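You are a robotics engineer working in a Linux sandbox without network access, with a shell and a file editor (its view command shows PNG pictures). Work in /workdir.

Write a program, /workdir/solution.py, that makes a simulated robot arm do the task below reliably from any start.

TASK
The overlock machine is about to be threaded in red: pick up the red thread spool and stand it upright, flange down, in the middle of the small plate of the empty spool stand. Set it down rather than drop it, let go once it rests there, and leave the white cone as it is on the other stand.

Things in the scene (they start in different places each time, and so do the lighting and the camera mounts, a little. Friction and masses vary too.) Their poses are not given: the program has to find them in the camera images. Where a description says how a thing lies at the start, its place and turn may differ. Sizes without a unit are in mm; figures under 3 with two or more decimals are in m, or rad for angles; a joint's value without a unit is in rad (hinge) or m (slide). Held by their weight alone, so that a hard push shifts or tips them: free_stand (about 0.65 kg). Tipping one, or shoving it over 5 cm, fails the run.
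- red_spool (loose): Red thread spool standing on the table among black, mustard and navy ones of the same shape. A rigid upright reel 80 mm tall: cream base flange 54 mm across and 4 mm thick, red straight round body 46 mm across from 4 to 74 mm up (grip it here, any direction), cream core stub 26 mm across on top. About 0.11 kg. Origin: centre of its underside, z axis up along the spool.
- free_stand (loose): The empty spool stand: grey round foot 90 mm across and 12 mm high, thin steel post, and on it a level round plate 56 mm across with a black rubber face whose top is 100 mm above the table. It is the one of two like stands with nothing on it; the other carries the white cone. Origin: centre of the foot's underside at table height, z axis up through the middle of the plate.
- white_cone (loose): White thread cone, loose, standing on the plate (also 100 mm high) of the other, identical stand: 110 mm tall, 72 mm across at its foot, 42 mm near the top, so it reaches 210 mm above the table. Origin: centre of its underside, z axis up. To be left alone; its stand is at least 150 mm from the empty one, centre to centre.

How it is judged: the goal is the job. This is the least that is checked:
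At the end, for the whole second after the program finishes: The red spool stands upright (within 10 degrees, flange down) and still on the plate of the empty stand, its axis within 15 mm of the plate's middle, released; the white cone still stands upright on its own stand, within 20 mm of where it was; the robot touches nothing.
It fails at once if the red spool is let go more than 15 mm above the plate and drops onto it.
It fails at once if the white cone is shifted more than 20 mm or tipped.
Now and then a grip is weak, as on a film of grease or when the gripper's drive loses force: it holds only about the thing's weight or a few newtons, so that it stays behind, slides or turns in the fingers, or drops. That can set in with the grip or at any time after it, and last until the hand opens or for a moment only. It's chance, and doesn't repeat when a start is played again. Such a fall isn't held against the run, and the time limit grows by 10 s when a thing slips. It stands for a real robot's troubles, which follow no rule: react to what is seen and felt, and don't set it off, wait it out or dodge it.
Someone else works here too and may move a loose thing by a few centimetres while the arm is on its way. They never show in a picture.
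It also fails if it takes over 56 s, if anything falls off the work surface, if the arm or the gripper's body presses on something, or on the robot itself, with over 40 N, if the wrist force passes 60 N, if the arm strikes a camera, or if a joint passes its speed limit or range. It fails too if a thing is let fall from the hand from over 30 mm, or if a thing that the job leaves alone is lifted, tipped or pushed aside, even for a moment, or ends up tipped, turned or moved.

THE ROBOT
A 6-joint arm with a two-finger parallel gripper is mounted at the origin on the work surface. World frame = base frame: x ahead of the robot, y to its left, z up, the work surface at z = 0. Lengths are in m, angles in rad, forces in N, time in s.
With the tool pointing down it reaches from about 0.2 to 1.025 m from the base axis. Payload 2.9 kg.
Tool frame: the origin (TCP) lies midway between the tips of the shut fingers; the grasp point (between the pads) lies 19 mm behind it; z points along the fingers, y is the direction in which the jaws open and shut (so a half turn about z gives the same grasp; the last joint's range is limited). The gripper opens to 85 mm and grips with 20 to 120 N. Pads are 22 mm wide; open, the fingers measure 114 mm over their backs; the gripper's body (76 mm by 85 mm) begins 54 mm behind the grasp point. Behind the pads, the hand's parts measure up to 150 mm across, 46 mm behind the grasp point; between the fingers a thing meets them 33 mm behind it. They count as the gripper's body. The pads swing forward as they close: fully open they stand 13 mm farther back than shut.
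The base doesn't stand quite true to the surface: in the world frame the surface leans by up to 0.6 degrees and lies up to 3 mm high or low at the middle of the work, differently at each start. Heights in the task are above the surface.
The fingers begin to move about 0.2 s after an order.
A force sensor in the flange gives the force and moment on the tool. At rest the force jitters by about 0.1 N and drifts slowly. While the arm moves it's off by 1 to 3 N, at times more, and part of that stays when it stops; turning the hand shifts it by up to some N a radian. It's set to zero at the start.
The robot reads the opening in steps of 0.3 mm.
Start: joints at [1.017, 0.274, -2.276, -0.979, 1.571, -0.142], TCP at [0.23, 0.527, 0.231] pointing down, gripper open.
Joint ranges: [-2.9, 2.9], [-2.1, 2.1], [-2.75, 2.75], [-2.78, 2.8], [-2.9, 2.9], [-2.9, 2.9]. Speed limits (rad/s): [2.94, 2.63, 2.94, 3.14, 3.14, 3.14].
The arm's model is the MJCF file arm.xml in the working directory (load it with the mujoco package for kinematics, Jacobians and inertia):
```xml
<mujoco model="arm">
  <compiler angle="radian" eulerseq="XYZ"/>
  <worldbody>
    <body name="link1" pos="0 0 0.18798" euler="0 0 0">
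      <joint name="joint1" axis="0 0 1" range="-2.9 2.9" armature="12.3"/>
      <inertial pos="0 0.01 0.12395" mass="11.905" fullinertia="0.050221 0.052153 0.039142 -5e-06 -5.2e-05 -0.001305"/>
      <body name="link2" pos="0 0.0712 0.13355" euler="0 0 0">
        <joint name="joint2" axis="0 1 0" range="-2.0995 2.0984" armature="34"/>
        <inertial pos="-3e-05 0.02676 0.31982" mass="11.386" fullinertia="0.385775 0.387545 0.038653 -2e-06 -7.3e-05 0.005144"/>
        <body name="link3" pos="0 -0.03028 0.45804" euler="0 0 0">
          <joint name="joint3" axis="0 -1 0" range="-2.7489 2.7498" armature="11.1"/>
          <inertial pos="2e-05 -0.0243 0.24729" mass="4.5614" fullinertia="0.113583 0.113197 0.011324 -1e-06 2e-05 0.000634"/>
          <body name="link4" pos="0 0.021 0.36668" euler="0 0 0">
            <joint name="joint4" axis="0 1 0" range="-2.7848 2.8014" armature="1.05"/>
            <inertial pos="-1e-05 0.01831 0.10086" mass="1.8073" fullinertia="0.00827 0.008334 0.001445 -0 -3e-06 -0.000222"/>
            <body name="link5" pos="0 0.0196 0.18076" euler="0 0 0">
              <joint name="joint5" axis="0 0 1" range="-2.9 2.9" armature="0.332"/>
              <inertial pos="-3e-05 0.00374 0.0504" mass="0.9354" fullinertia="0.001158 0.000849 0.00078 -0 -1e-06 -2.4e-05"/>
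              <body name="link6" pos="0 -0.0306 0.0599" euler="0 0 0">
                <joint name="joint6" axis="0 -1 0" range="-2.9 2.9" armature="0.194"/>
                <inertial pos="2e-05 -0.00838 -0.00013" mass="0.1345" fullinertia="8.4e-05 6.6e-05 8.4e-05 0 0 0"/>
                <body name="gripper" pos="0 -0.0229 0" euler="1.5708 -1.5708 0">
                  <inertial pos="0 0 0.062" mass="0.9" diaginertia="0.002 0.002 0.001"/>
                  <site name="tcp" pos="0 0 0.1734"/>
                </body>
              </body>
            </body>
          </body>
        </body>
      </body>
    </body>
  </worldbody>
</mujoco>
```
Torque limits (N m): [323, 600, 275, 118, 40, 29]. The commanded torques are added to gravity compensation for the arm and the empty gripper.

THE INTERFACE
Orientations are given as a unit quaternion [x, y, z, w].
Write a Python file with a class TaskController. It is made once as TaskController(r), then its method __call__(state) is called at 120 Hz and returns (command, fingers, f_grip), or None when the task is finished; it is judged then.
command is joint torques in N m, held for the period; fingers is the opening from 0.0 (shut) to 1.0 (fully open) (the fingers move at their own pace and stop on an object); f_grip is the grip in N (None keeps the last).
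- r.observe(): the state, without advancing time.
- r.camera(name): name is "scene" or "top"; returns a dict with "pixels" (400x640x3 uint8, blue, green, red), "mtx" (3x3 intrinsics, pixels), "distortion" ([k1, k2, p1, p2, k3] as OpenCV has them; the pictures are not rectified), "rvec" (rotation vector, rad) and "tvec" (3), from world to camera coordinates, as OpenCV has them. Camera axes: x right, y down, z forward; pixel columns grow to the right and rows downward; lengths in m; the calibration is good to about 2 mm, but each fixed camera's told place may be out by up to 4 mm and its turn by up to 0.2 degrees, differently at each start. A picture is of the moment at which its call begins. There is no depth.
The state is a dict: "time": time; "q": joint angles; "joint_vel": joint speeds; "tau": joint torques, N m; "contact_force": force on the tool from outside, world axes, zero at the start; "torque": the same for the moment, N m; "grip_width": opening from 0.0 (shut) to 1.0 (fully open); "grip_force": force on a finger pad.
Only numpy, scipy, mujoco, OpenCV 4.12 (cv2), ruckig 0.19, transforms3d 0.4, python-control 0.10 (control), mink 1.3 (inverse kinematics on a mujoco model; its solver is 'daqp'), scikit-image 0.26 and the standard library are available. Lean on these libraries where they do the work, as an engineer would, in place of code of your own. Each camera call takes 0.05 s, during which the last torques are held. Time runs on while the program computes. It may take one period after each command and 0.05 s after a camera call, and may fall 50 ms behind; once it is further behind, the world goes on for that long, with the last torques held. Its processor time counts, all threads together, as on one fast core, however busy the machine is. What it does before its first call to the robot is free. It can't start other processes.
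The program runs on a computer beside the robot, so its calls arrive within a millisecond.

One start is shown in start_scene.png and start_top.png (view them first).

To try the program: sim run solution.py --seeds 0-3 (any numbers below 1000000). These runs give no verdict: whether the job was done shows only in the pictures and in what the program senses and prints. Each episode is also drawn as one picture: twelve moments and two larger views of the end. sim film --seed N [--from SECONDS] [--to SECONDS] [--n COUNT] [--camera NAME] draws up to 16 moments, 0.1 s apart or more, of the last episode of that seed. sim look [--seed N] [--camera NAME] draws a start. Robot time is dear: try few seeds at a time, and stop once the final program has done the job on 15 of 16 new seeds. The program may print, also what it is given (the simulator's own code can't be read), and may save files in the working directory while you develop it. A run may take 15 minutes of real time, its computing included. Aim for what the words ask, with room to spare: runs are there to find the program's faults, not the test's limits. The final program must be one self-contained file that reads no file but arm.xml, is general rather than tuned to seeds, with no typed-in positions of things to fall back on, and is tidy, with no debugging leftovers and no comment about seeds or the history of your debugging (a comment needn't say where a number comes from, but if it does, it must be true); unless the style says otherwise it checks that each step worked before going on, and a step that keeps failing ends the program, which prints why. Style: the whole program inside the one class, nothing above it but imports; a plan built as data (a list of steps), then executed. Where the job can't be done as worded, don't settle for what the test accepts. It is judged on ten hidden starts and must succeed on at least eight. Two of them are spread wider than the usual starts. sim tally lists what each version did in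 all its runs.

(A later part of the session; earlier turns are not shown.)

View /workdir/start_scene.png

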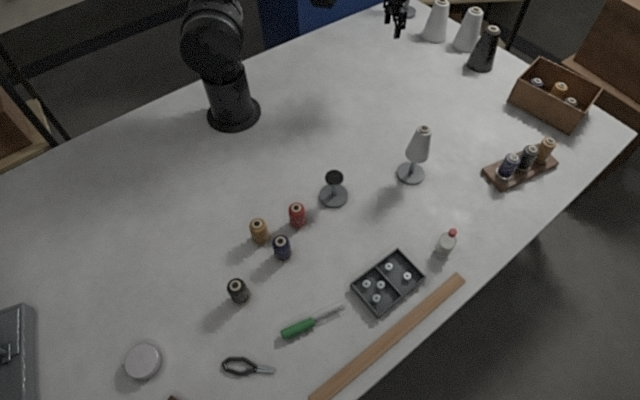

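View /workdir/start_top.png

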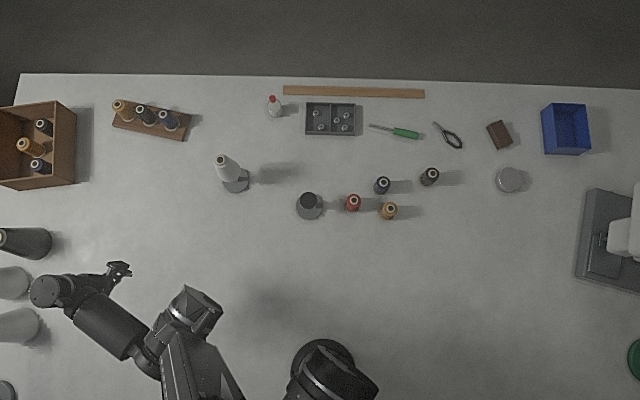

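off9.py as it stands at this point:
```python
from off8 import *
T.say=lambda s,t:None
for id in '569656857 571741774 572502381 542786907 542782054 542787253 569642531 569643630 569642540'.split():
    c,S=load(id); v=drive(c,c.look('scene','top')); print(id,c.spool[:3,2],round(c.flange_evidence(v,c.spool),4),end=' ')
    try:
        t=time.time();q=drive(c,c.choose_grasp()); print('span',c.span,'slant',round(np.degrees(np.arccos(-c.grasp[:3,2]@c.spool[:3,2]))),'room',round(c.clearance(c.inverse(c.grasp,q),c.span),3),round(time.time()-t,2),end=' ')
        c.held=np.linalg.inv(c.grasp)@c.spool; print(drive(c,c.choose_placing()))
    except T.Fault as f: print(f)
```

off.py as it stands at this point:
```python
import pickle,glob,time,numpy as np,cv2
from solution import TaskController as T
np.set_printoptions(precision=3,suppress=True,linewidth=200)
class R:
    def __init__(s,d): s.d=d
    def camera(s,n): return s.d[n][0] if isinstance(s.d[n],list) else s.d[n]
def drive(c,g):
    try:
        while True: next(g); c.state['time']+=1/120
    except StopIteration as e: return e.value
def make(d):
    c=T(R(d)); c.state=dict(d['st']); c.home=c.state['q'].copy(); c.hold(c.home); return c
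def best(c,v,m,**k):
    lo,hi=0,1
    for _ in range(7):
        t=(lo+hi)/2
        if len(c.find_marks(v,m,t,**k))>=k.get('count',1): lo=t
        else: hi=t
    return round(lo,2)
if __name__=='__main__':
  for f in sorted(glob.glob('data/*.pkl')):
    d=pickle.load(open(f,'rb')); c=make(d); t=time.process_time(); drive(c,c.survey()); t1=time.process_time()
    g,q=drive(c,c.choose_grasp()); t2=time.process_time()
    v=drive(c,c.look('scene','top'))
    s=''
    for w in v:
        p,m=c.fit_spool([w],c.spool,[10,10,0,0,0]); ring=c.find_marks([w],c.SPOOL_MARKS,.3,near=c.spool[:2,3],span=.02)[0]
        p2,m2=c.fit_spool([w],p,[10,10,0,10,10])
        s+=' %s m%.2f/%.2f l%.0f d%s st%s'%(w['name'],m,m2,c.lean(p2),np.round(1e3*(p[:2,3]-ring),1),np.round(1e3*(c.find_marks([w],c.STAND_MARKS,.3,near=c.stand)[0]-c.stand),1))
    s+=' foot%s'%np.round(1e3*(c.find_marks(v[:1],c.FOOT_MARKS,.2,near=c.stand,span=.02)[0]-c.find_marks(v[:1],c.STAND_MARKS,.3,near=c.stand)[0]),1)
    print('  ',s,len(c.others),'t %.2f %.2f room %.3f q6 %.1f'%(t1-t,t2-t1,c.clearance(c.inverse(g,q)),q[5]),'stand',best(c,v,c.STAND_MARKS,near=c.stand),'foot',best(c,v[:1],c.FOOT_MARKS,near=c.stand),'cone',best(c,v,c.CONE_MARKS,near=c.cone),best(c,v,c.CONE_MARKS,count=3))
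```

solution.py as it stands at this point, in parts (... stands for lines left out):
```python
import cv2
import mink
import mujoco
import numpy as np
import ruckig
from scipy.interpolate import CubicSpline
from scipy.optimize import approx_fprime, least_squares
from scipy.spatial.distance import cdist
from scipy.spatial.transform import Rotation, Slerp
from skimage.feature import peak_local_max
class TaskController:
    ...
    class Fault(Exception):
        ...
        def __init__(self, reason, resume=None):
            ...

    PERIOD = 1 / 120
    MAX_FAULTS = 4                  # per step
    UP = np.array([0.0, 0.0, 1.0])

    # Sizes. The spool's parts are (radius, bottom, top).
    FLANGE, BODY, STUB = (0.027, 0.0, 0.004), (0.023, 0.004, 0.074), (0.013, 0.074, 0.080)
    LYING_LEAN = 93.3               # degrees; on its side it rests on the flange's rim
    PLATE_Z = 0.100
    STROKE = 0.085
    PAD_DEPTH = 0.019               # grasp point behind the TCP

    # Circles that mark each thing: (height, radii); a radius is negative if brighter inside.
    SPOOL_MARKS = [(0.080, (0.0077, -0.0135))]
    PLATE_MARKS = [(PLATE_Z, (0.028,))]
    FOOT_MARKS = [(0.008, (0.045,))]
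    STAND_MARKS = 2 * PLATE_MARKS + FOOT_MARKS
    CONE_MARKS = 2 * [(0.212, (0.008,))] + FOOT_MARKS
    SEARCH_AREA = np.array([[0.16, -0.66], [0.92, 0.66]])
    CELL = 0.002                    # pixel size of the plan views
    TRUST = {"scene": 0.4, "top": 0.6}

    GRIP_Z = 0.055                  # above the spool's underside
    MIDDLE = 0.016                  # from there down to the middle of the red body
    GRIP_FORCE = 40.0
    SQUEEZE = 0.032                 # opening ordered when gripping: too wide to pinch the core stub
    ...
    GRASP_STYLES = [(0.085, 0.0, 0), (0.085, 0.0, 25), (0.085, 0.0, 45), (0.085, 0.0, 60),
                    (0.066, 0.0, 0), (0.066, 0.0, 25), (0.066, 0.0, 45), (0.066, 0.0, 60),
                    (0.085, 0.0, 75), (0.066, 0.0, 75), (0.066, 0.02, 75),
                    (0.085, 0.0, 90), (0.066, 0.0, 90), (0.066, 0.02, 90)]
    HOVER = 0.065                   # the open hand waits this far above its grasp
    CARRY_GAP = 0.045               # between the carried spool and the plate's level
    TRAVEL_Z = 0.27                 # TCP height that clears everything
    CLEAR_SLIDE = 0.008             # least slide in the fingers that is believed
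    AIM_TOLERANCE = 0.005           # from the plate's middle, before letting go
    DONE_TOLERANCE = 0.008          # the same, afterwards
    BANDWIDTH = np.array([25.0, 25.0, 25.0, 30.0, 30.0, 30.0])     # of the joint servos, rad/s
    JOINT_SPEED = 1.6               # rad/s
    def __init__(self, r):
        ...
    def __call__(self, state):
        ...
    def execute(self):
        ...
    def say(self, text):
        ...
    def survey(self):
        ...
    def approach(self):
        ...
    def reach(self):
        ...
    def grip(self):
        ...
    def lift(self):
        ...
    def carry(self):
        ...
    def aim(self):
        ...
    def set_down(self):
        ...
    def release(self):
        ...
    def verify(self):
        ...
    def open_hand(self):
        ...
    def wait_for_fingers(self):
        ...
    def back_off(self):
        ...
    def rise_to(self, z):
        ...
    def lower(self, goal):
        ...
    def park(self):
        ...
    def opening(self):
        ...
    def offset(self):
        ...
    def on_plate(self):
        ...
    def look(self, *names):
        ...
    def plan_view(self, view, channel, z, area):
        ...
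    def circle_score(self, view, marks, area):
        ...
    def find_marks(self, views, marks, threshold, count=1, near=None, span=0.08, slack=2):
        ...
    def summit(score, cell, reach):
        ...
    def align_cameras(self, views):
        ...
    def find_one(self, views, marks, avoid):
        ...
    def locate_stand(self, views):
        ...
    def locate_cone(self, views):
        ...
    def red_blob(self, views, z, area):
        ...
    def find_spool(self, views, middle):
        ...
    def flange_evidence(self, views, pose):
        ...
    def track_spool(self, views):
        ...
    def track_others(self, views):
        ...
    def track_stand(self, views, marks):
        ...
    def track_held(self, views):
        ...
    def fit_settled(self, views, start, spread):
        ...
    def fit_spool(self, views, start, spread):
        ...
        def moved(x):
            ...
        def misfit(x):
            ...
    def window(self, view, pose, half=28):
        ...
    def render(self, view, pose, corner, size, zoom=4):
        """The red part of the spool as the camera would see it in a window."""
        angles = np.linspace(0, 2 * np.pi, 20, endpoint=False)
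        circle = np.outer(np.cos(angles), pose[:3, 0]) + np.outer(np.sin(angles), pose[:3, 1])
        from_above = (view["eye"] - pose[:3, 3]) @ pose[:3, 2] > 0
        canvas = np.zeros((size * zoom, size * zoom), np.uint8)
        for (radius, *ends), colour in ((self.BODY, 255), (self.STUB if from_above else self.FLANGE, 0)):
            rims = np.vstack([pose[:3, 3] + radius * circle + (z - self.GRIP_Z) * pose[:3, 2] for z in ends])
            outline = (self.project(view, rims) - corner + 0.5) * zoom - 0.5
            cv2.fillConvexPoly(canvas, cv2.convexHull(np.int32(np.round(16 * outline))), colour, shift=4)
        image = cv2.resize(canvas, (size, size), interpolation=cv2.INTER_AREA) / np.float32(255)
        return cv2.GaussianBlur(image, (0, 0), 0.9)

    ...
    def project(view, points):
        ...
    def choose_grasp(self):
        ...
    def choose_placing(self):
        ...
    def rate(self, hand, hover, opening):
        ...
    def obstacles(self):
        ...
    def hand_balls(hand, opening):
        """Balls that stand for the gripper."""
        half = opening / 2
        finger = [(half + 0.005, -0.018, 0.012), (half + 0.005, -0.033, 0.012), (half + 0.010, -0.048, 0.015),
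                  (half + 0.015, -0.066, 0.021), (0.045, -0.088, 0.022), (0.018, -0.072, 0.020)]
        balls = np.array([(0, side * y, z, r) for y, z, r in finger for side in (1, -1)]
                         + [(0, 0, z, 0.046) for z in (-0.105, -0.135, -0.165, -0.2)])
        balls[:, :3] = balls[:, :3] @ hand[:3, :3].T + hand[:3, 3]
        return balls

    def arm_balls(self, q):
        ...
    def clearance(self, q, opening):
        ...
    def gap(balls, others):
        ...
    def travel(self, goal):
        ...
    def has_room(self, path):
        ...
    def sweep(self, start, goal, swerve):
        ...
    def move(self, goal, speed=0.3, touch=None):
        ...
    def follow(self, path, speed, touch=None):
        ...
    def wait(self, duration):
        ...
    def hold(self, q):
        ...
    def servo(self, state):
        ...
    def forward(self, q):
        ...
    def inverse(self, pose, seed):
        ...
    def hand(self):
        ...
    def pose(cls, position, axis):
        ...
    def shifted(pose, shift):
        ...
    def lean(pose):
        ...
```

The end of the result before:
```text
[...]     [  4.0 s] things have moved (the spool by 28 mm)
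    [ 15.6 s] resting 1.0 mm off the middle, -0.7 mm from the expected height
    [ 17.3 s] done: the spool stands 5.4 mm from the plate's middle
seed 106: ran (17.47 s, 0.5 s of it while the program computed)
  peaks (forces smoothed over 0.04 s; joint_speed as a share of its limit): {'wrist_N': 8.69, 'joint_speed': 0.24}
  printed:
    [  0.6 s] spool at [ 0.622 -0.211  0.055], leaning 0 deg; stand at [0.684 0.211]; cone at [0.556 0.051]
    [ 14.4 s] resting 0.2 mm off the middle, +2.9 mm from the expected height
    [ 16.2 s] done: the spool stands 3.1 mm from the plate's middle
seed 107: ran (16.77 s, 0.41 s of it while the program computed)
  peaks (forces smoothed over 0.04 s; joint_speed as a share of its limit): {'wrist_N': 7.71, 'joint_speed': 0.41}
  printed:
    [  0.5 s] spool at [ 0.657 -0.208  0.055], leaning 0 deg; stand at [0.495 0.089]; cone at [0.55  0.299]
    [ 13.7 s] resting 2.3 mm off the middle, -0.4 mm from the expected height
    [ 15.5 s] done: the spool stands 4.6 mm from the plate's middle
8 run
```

```bash
cd /workdir; cat > off10.py <<'E'
from off import *
T.say=lambda s,t:None
A=[]
for f in sorted(glob.glob('data/*.pkl')):
    d=pickle.load(open(f,'rb')); c=make(d); drive(c,c.survey()); v=drive(c,c.look('scene','top'))
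    g=lambda w,m:c.find_marks([w],m,.1,near=c.stand,span=.02)[0]
    A.append([1e3*(g(v[0],m)-g(v[1],m)) for m in [c.STAND_MARKS]+[[(z,(.028,))] for z in(.1,.098,.096)]+[[(z,(.045,))] for z in(.008,.006)]])
print('scene-top',np.mean(A,0),np.std(A,0)/4,sep='\n')
for lo in (0.004,0.007,0.010):
  B=[]
  for f in sorted(glob.glob('log/5[23]*.pkl')):
    L,P=pickle.load(open(f,'rb')); o=[]
    for nm in('verify','set down'):
        name,n,shot,st,spool,held,stand,shift=[p for p in P if p[0]==nm][-1]
        c=make({n:shot,'st':st}); c.BODY=(.023,lo,.074); c.camera_shift=shift; c.stand=stand; v=drive(c,c.look(n))
        if nm=='verify': ring=c.find_marks(v,[(.18,(.0077,-.0135))],.3,near=stand,span=.02)[0]
        p,m=c.fit_spool(v,c.pose(np.r_[stand,.155],c.UP),[10,10,0,0,0]); u=c.eye[:2]-stand; u/=np.linalg.norm(u); e=1e3*(p[:2,3]-ring)
        o+=[e@u,e@[-u[1],u[0]],m]
    B.append(o)
  print(lo,np.mean(B,0),np.std(B,0))
E
OMP_NUM_THREADS=1 python off10.py
```

```text
scene-top
[[ 1.371 -2.026]
 [ 0.841 -2.117]
 [-0.695 -1.208]
 [-2.198 -0.145]
 [ 2.464 -1.219]
 [ 1.148 -0.357]]
[[0.437 0.42 ]
 [0.442 0.473]
 [0.454 0.439]
 [0.453 0.431]
 [0.561 0.387]
 [0.564 0.373]]
0.004 [-2.794  0.097  0.942 -4.085 -0.264  0.956] [0.7   0.364 0.021 0.85  0.759 0.033]
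0.007 [-1.434  0.111  0.941 -2.728 -0.215  0.952] [0.766 0.399 0.021 0.901 0.746 0.034]
0.01 [-0.109  0.088  0.935 -1.467 -0.228  0.943] [0.807 0.402 0.021 1.032 0.741 0.035]
```

```bash
cd /workdir; python - <<'E'
s=open('solution.py').read()
def rep(a,b):
    global s
    assert s.count(a)==1,(s.count(a),a); s=s.replace(a,b)
rep("PLATE_MARKS = [(PLATE_Z, (0.028,))]","PLATE_MARKS = [(PLATE_Z - 0.002, (0.028,))]")
rep("FOOT_MARKS = [(0.008,","FOOT_MARKS = [(0.006,")
rep("    LYING_LEAN =","    PALE_BAND = 0.007               # bottom of a standing spool's body that does not look red\n    LYING_LEAN =")
rep("""        for (radius, *ends), colour in ((self.BODY, 255), (self""","""        body = np.add(self.BODY, [0.0, self.PALE_BAND * max(pose[2, 2], 0.0), 0.0])
        for (radius, *ends), colour in ((body, 255), (self""")
rep("""(0.010, -0.048, 0.015),""" if False else """        finger = [(half + 0.005, -0.018, 0.012), (half + 0.005, -0.033, 0.012), (half + 0.010, -0.048, 0.015),
                  (half + 0.015, -0.066, 0.021), (0.045, -0.088, 0.022), (0.018, -0.072, 0.020)]""","""        finger = [(half + 0.005, -0.018, 0.012), (half + 0.005, -0.033, 0.012),
                  (half + 0.010, -0.048, 0.015), (half + 0.015, -0.066, 0.021),
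                  (0.045, -0.088, 0.022), (0.018, -0.072, 0.020)]""")
open('solution.py','w').write(s)
E
sed -i 's/for lo in (0.004,0.007,0.010)/for lo in (0.004,)/' off10.py; export OMP_NUM_THREADS=1; python off10.py | tail -1; python off9.py; python off.py | grep -o 'scene m.\{22\}\|top m.\{22\}\|stand 0.*' | paste - - -
```

```text
0.004 [ 0.116  0.129  0.932 -1.01  -0.197  0.94 ] [0.86  0.428 0.021 1.11  0.751 0.035]
569656857 [-0.657  0.751 -0.058] 0.006 no room to grip the spool
571741774 [ 0.266 -0.962 -0.058] 0.0 no room to grip the spool
572502381 [-0.463 -0.885 -0.058] 0.006 span 0.066 slant 90 room 0.019 0.02 [-0.431  0.722 -1.58   0.84   2.711 -0.   ]
542786907 [ 0.998  0.006 -0.058] 0.006 span 0.085 slant 45 room 0.058 0.01 [ 0.504  0.791 -2.569 -2.06   0.824  1.183]
542782054 [ 0.297 -0.953 -0.058] 0.006 span 0.085 slant 45 room 0.061 0.01 [ 0.636  0.867 -2.504 -2.181  0.866  1.018]
542787253 [-0.596 -0.801 -0.058] 0.006 span 0.085 slant 60 room 0.026 0.01 [ 0.551  0.431 -2.227 -0.628  0.592 -1.034]
569642531 [ 0.656 -0.752 -0.058] 0.005 span 0.085 slant 45 room 0.059 0.01 [ 0.47   1.008 -2.577 -2.514  0.936  0.827]
569643630 [-0.718 -0.694 -0.058] 0.0057 span 0.066 slant 75 room 0.021 0.02 [ 0.645  0.687 -1.615  0.217  0.46  -0.571]
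569642540 [-0.552 -0.832 -0.058] 0.0059 span 0.085 slant 60 room 0.017 0.01 [ 0.551  0.431 -2.227 -0.628  0.592 -1.034]
Traceback (most recent call last):
  File "/workdir/off.py", line 23, in <module>
    g,q=drive(c,c.choose_grasp()); t2=time.process_time()
    ^^^
ValueError: too many values to unpack (expected 2)
```

```bash
cd /workdir; sed -i 's/g,q=drive(c,c.choose_grasp());/q=drive(c,c.choose_grasp()); g=c.grasp;/; s/c.inverse(g,q))/c.inverse(g,q),c.span)/' off.py; OMP_NUM_THREADS=1 python off.py | grep -o 'scene m.\{27\}\|top m.\{27\}\|stand 0.*' | paste - - - ; sim run solution.py --seeds 200-215
```

```text
scene m0.96/0.97 l2 d[-0.7  0.3] s	top m0.96/0.96 l0 d[ 0.1 -0.1] s	stand 0.69 foot 0.69 cone 0.71 0.35
scene m0.96/0.96 l1 d[-0.   0.9] s	top m0.97/0.97 l1 d[ 0.1 -0.1] s	stand 0.69 foot 0.44 cone 0.43 0.34
scene m0.97/0.97 l0 d[0.2 0.8] st[	top m0.95/0.95 l2 d[0.5 0.4] st[	stand 0.77 foot 0.7 cone 0.78 0.3
scene m0.97/0.98 l1 d[-0.1  0.4] s	top m0.96/0.96 l1 d[0.1 0.2] st[	stand 0.72 foot 0.52 cone 0.75 0.32
scene m0.91/0.92 l3 d[-0.9  0.8] s	top m0.91/0.92 l2 d[-0.1 -0.1] s	stand 0.72 foot 0.62 cone 0.7 0.3
scene m0.92/0.94 l3 d[-0.7  0.1] s	top m0.95/0.95 l1 d[0.1 0.2] st[	stand 0.69 foot 0.46 cone 0.7 0.32
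scene m0.94/0.94 l0 d[ 0.2 -0.1] s	top m0.94/0.95 l3 d[ 0.  -0.5] s	stand 0.76 foot 0.63 cone 0.7 0.34
scene m0.97/0.97 l1 d[-0.   0.7] s	top m0.95/0.95 l0 d[-0.1  0.5] s	stand 0.69 foot 0.52 cone 0.72 0.31
scene m0.98/0.98 l2 d[-0.1  0.1] s	top m0.96/0.96 l0 d[ 0.3 -0.4] s	stand 0.7 foot 0.46 cone 0.66 0.32
scene m0.96/0.96 l0 d[ 0.1 -0. ] s	top m0.94/0.94 l2 d[-0.1  0. ] s	stand 0.73 foot 0.59 cone 0.67 0.34
scene m0.93/0.94 l2 d[-0.3  0. ] s	top m0.94/0.96 l3 d[ 0.5 -0.2] s	stand 0.66 foot 0.51 cone 0.67 0.33
scene m0.97/0.98 l3 d[ 0.2 -0.2] s	top m0.92/0.94 l3 d[-0.  -0.1] s	stand 0.69 foot 0.64 cone 0.76 0.34
scene m0.95/0.96 l3 d[-0.2  0.7] s	top m0.96/0.96 l0 d[ 0.1 -0.4] s	stand 0.7 foot 0.63 cone 0.73 0.33
scene m0.98/0.98 l0 d[-0.1  0.4] s	top m0.96/0.96 l1 d[-0.1  0.3] s	stand 0.7 foot 0.5 cone 0.65 0.31
scene m0.96/0.97 l4 d[0.6 0.2] st[	top m0.95/0.95 l1 d[ 0.3 -0.1] s	stand 0.72 foot 0.59 cone 0.64 0.34
scene m0.96/0.98 l4 d[0.6 0.3] st[	top m0.92/0.93 l1 d[ 0.1 -0.2] s	stand 0.7 foot 0.65 cone 0.71 0.28
seed 200: ran (16.36 s, 0.46 s of it while the program computed)
  peaks (forces smoothed over 0.04 s; joint_speed as a share of its limit): {'wrist_N': 6.97, 'joint_speed': 0.31}
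  printed:
    [  0.4 s] spool at [ 0.623 -0.18   0.055], leaning 0 deg; stand at [0.575 0.113]; cone at [0.598 0.301]
    [ 13.3 s] resting 0.2 mm off the middle, -0.8 mm from the expected height
    [ 15.1 s] done: the spool stands 2.5 mm from the plate's middle
seed 201: ran (16.13 s, 0.52 s of it while the program computed)
  peaks (forces smoothed over 0.04 s; joint_speed as a share of its limit): {'wrist_N': 9.36, 'joint_speed': 0.42}
  printed:
    [  0.5 s] spool at [ 0.439 -0.184  0.055], leaning 0 deg; stand at [0.547 0.18 ]; cone at [0.561 0.338]
    [ 13.1 s] resting 3.5 mm off the middle, +2.7 mm from the expected height
    [ 14.8 s] done: the spool stands 1.5 mm from the plate's middle
seed 202: ran (17.83 s, 0.47 s of it while the program computed)
  peaks (forces smoothed over 0.04 s; joint_speed as a share of its limit): {'wrist_N': 8.55, 'joint_speed': 0.4}
  printed:
    [  0.5 s] spool at [ 0.484 -0.403  0.055], leaning 0 deg; stand at [0.489 0.133]; cone at [0.592 0.299]
    [ 14.8 s] resting 0.5 mm off the middle, +1.2 mm from the expected height
    [ 16.5 s] done: the spool stands 1.3 mm from the plate's middle
seed 203: ran (19.44 s, 0.53 s of it while the program computed)
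  peaks (forces smoothed over 0.04 s; joint_speed as a share of its limit): {'wrist_N': 6.61, 'joint_speed': 0.28}; upsets: ['red_spool was moved 23 mm at 4.5 s']
  printed:
    [  0.5 s] spool at [ 0.624 -0.193  0.055], leaning 0 deg; stand at [0.611 0.166]; cone at [0.525 0.335]
    [  5.3 s] things have moved (the spool by 25 mm)
    [ 16.4 s] resting 2.3 mm off the middle, -1.6 mm from the expected height
    [ 18.1 s] done: the spool stands 4.3 mm from the plate's middle
seed 204: ran (18.28 s, 0.5 s of it while the program computed)
  peaks (forces smoothed over 0.04 s; joint_speed as a share of its limit): {'wrist_N': 8.09, 'joint_speed': 0.4}
  printed:
    [  0.5 s] spool at [ 0.641 -0.223  0.055], leaning 0 deg; stand at [0.448 0.231]; cone at [0.55  0.303]
    [ 15.2 s] resting 1.9 mm off the middle, +1.7 mm from the expected height
    [ 17.0 s] done: the spool stands 2.2 mm from the plate's middle
seed 205: ran (20.97 s, 0.55 s of it while the program computed)
  peaks (forces smoothed over 0.04 s; joint_speed as a share of its limit): {'wrist_N': 8.59, 'joint_speed': 0.51}; upsets: ['red_spool was moved 21 mm at 3.0 s']
  printed:
    [  0.5 s] spool at [ 0.588 -0.166  0.055], leaning 0 deg; stand at [0.609 0.056]; cone at [0.564 0.285]
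    [  3.8 s] things have moved (the spool by 21 mm)
    [ 15.0 s] set down failed: the spool is 5 mm off the middle
    [ 17.9 s] resting 0.6 mm off the middle, -0.1 mm from the expected height
    [ 19.7 s] done: the spool stands 0.9 mm from the plate's middle
seed 206: ran (16.1 s, 0.53 s of it while the program computed)
  peaks (forces smoothed over 0.04 s; joint_speed as a share of its limit): {'wrist_N': 8.36, 'joint_speed': 0.4}; upsets: ['red_spool was moved 22 mm at 2.6 s']
  printed:
    [  0.5 s] spool at [ 0.493 -0.062  0.055], leaning 0 deg; stand at [0.611 0.105]; cone at [0.599 0.341]
    [  3.3 s] things have moved (the spool by 23 mm)
    [ 13.0 s] resting 0.9 mm off the middle, +0.7 mm from the expected height
    [ 14.8 s] done: the spool stands 0.5 mm from the plate's middle
seed 207: ran (11.62 s, 0.44 s of it while the program computed)
  peaks (forces smoothed over 0.04 s; joint_speed as a share of its limit): {'wrist_N': 8.98, 'joint_speed': 0.34}; upsets: ['red_spool was moved 16 mm at 3.0 s']
  printed:
    [  0.5 s] spool at [ 0.412 -0.311  0.055], leaning 0 deg; stand at [0.439 0.062]; cone at [0.615 0.367]
    [  4.0 s] things have moved (the spool by 16 mm)
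    [  9.7 s] carry failed: no room to set the spool down
    [  9.9 s] carry failed: no room to set the spool down
    [ 10.1 s] carry failed: no room to set the spool down
    [ 10.3 s] carry failed: no room to set the spool down
    [ 10.3 s] giving up, 'carry' keeps failing: no room to set the spool down
seed 208: ran (16.38 s, 0.47 s of it while the program computed)
  peaks (forces smoothed over 0.04 s; joint_speed as a share of its limit): {'wrist_N': 8.25, 'joint_speed': 0.43}
  printed:
    [  0.5 s] spool at [ 0.502 -0.195  0.055], leaning 0 deg; stand at [0.431 0.224]; cone at [0.626 0.332]
    [ 13.3 s] resting 1.8 mm off the middle, +2.0 mm from the expected height
    [ 15.1 s] done: the spool stands 2.5 mm from the plate's middle
seed 209: ran (19.07 s, 0.52 s of it while the program computed)
  peaks (forces smoothed over 0.04 s; joint_speed as a share of its limit): {'wrist_N': 7.1, 'joint_speed': 0.32}
  printed:
    [  0.5 s] spool at [ 0.556 -0.191  0.055], leaning 0 deg; stand at [0.485 0.309]; cone at [0.498 0.146]
    [ 16.0 s] resting 0.2 mm off the middle, -0.4 mm from the expected height
    [ 17.8 s] done: the spool stands 0.3 mm from the plate's middle
seed 210: ran (28.58 s, 0.43 s of it while the program computed)
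  peaks (forces smoothed over 0.04 s; joint_speed as a share of its limit): {'wrist_N': 8.17, 'joint_speed': 0.39}; upsets: ['red_spool was moved 23 mm at 2.7 s']
  printed:
    [  0.5 s] spool at [ 0.499 -0.139  0.055], leaning 0 deg; stand at [0.44  0.279]; cone at [0.527 0.154]
    [  3.6 s] things have moved (the spool by 22 mm)
    [ 12.2 s] lift failed: weak grip, the spool slid 12 mm
    [ 25.5 s] resting 2.7 mm off the middle, -2.1 mm from the expected height
    [ 27.3 s] done: the spool stands 3.0 mm from the plate's middle
seed 211: ran (26.55 s, 0.57 s of it while the program computed)
  peaks (forces smoothed over 0.04 s; joint_speed as a share of its limit): {'wrist_N': 7.3, 'joint_speed': 0.4}; upsets: ['red_spool was moved 22 mm at 3.2 s']
  printed:
    [  0.5 s] spool at [ 0.601 -0.291  0.055], leaning 0 deg; stand at [0.468 0.186]; cone at [0.588 0.36 ]
    [  4.0 s] things have moved (the spool by 22 mm)
    [ 12.6 s] lift failed: weak grip, the spool slid 0 mm
    [ 23.5 s] resting 1.4 mm off the middle, +2.4 mm from the expected height
    [ 25.2 s] done: the spool stands 0.7 mm from the plate's middle
seed 212: ran (18.71 s, 0.57 s of it while the program computed)
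  peaks (forces smoothed over 0.04 s; joint_speed as a share of its limit): {'wrist_N': 7.39, 'joint_speed': 0.37}
  printed:
    [  0.5 s] spool at [ 0.434 -0.263  0.055], leaning 0 deg; stand at [0.598 0.375]; cone at [0.458 0.122]
    [ 15.6 s] resting 0.3 mm off the middle, -0.5 mm from the expected height
    [ 17.4 s] done: the spool stands 1.6 mm from the plate's middle
seed 213: ran (27.58 s, 0.53 s of it while the program computed)
  peaks (forces smoothed over 0.04 s; joint_speed as a share of its limit): {'wrist_N': 13.81, 'joint_speed': 0.41}
  printed:
    [  0.5 s] spool at [ 0.35  -0.238  0.055], leaning 0 deg; stand at [0.622 0.235]; cone at [0.477 0.141]
    [ 13.1 s] lift failed: weak grip, the spool slid 11 mm
    [ 24.5 s] resting 1.2 mm off the middle, +1.8 mm from the expected height
    [ 26.3 s] done: the spool stands 1.3 mm from the plate's middle
seed 214: ran (18.14 s, 0.55 s of it while the program computed)
  peaks (forces smoothed over 0.04 s; joint_speed as a share of its limit): {'wrist_N': 10.35, 'joint_speed': 0.42}; upsets: ['red_spool was moved 24 mm at 2.7 s']
  printed:
    [  0.5 s] spool at [ 0.594 -0.144  0.055], leaning 0 deg; stand at [0.471 0.177]; cone at [0.591 0.381]
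    [  3.6 s] things have moved (the spool by 23 mm)
    [ 15.0 s] resting 3.4 mm off the middle, -8.5 mm from the expected height
    [ 16.8 s] done: the spool stands 3.1 mm from the plate's middle
seed 215: ran (17.17 s, 0.52 s of it while the program computed)
  peaks (forces smoothed over 0.04 s; joint_speed as a share of its limit): {'wrist_N': 9.85, 'joint_speed': 0.44}; upsets: ['red_spool was moved 25 mm at 2.6 s']
  printed:
    [  0.6 s] spool at [ 0.444 -0.006  0.055], leaning 0 deg; stand at [0.614 0.089]; cone at [0.564 0.299]
    [  3.6 s] things have moved (the spool by 24 mm)
    [ 14.1 s] resting 0.7 mm off the middle, -1.8 mm from the expected height
    [ 15.9 s] done: the spool stands 2.9 mm from the plate's middle
seed 200 drawn, picture: /workdir/pics/film_71_200.png
seed 201 drawn, picture: /workdir/pics/film_71_201.png
seed 202 drawn, picture: /workdir/pics/film_71_202.png
seed 203 drawn, picture: /workdir/pics/film_71_203.png
seed 204 drawn, picture: /workdir/pics/film_71_204.png
seed 205 drawn, picture: /workdir/pics/film_71_205.png
seed 206 drawn, picture: /workdir/pics/film_71_206.png
seed 207 drawn, picture: /workdir/pics/film_71_207.png
seed 208 drawn, picture: /workdir/pics/film_71_208.png
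seed 209 drawn, picture: /workdir/pics/film_71_209.png
seed 210 drawn, picture: /workdir/pics/film_71_210.png
seed 211 drawn, picture: /workdir/pics/film_71_211.png
seed 212 drawn, picture: /workdir/pics/film_71_212.png
seed 213 drawn, picture: /workdir/pics/film_71_213.png
seed 214 drawn, picture: /workdir/pics/film_71_214.png
seed 215 drawn, picture: /workdir/pics/film_71_215.png
16 run
```

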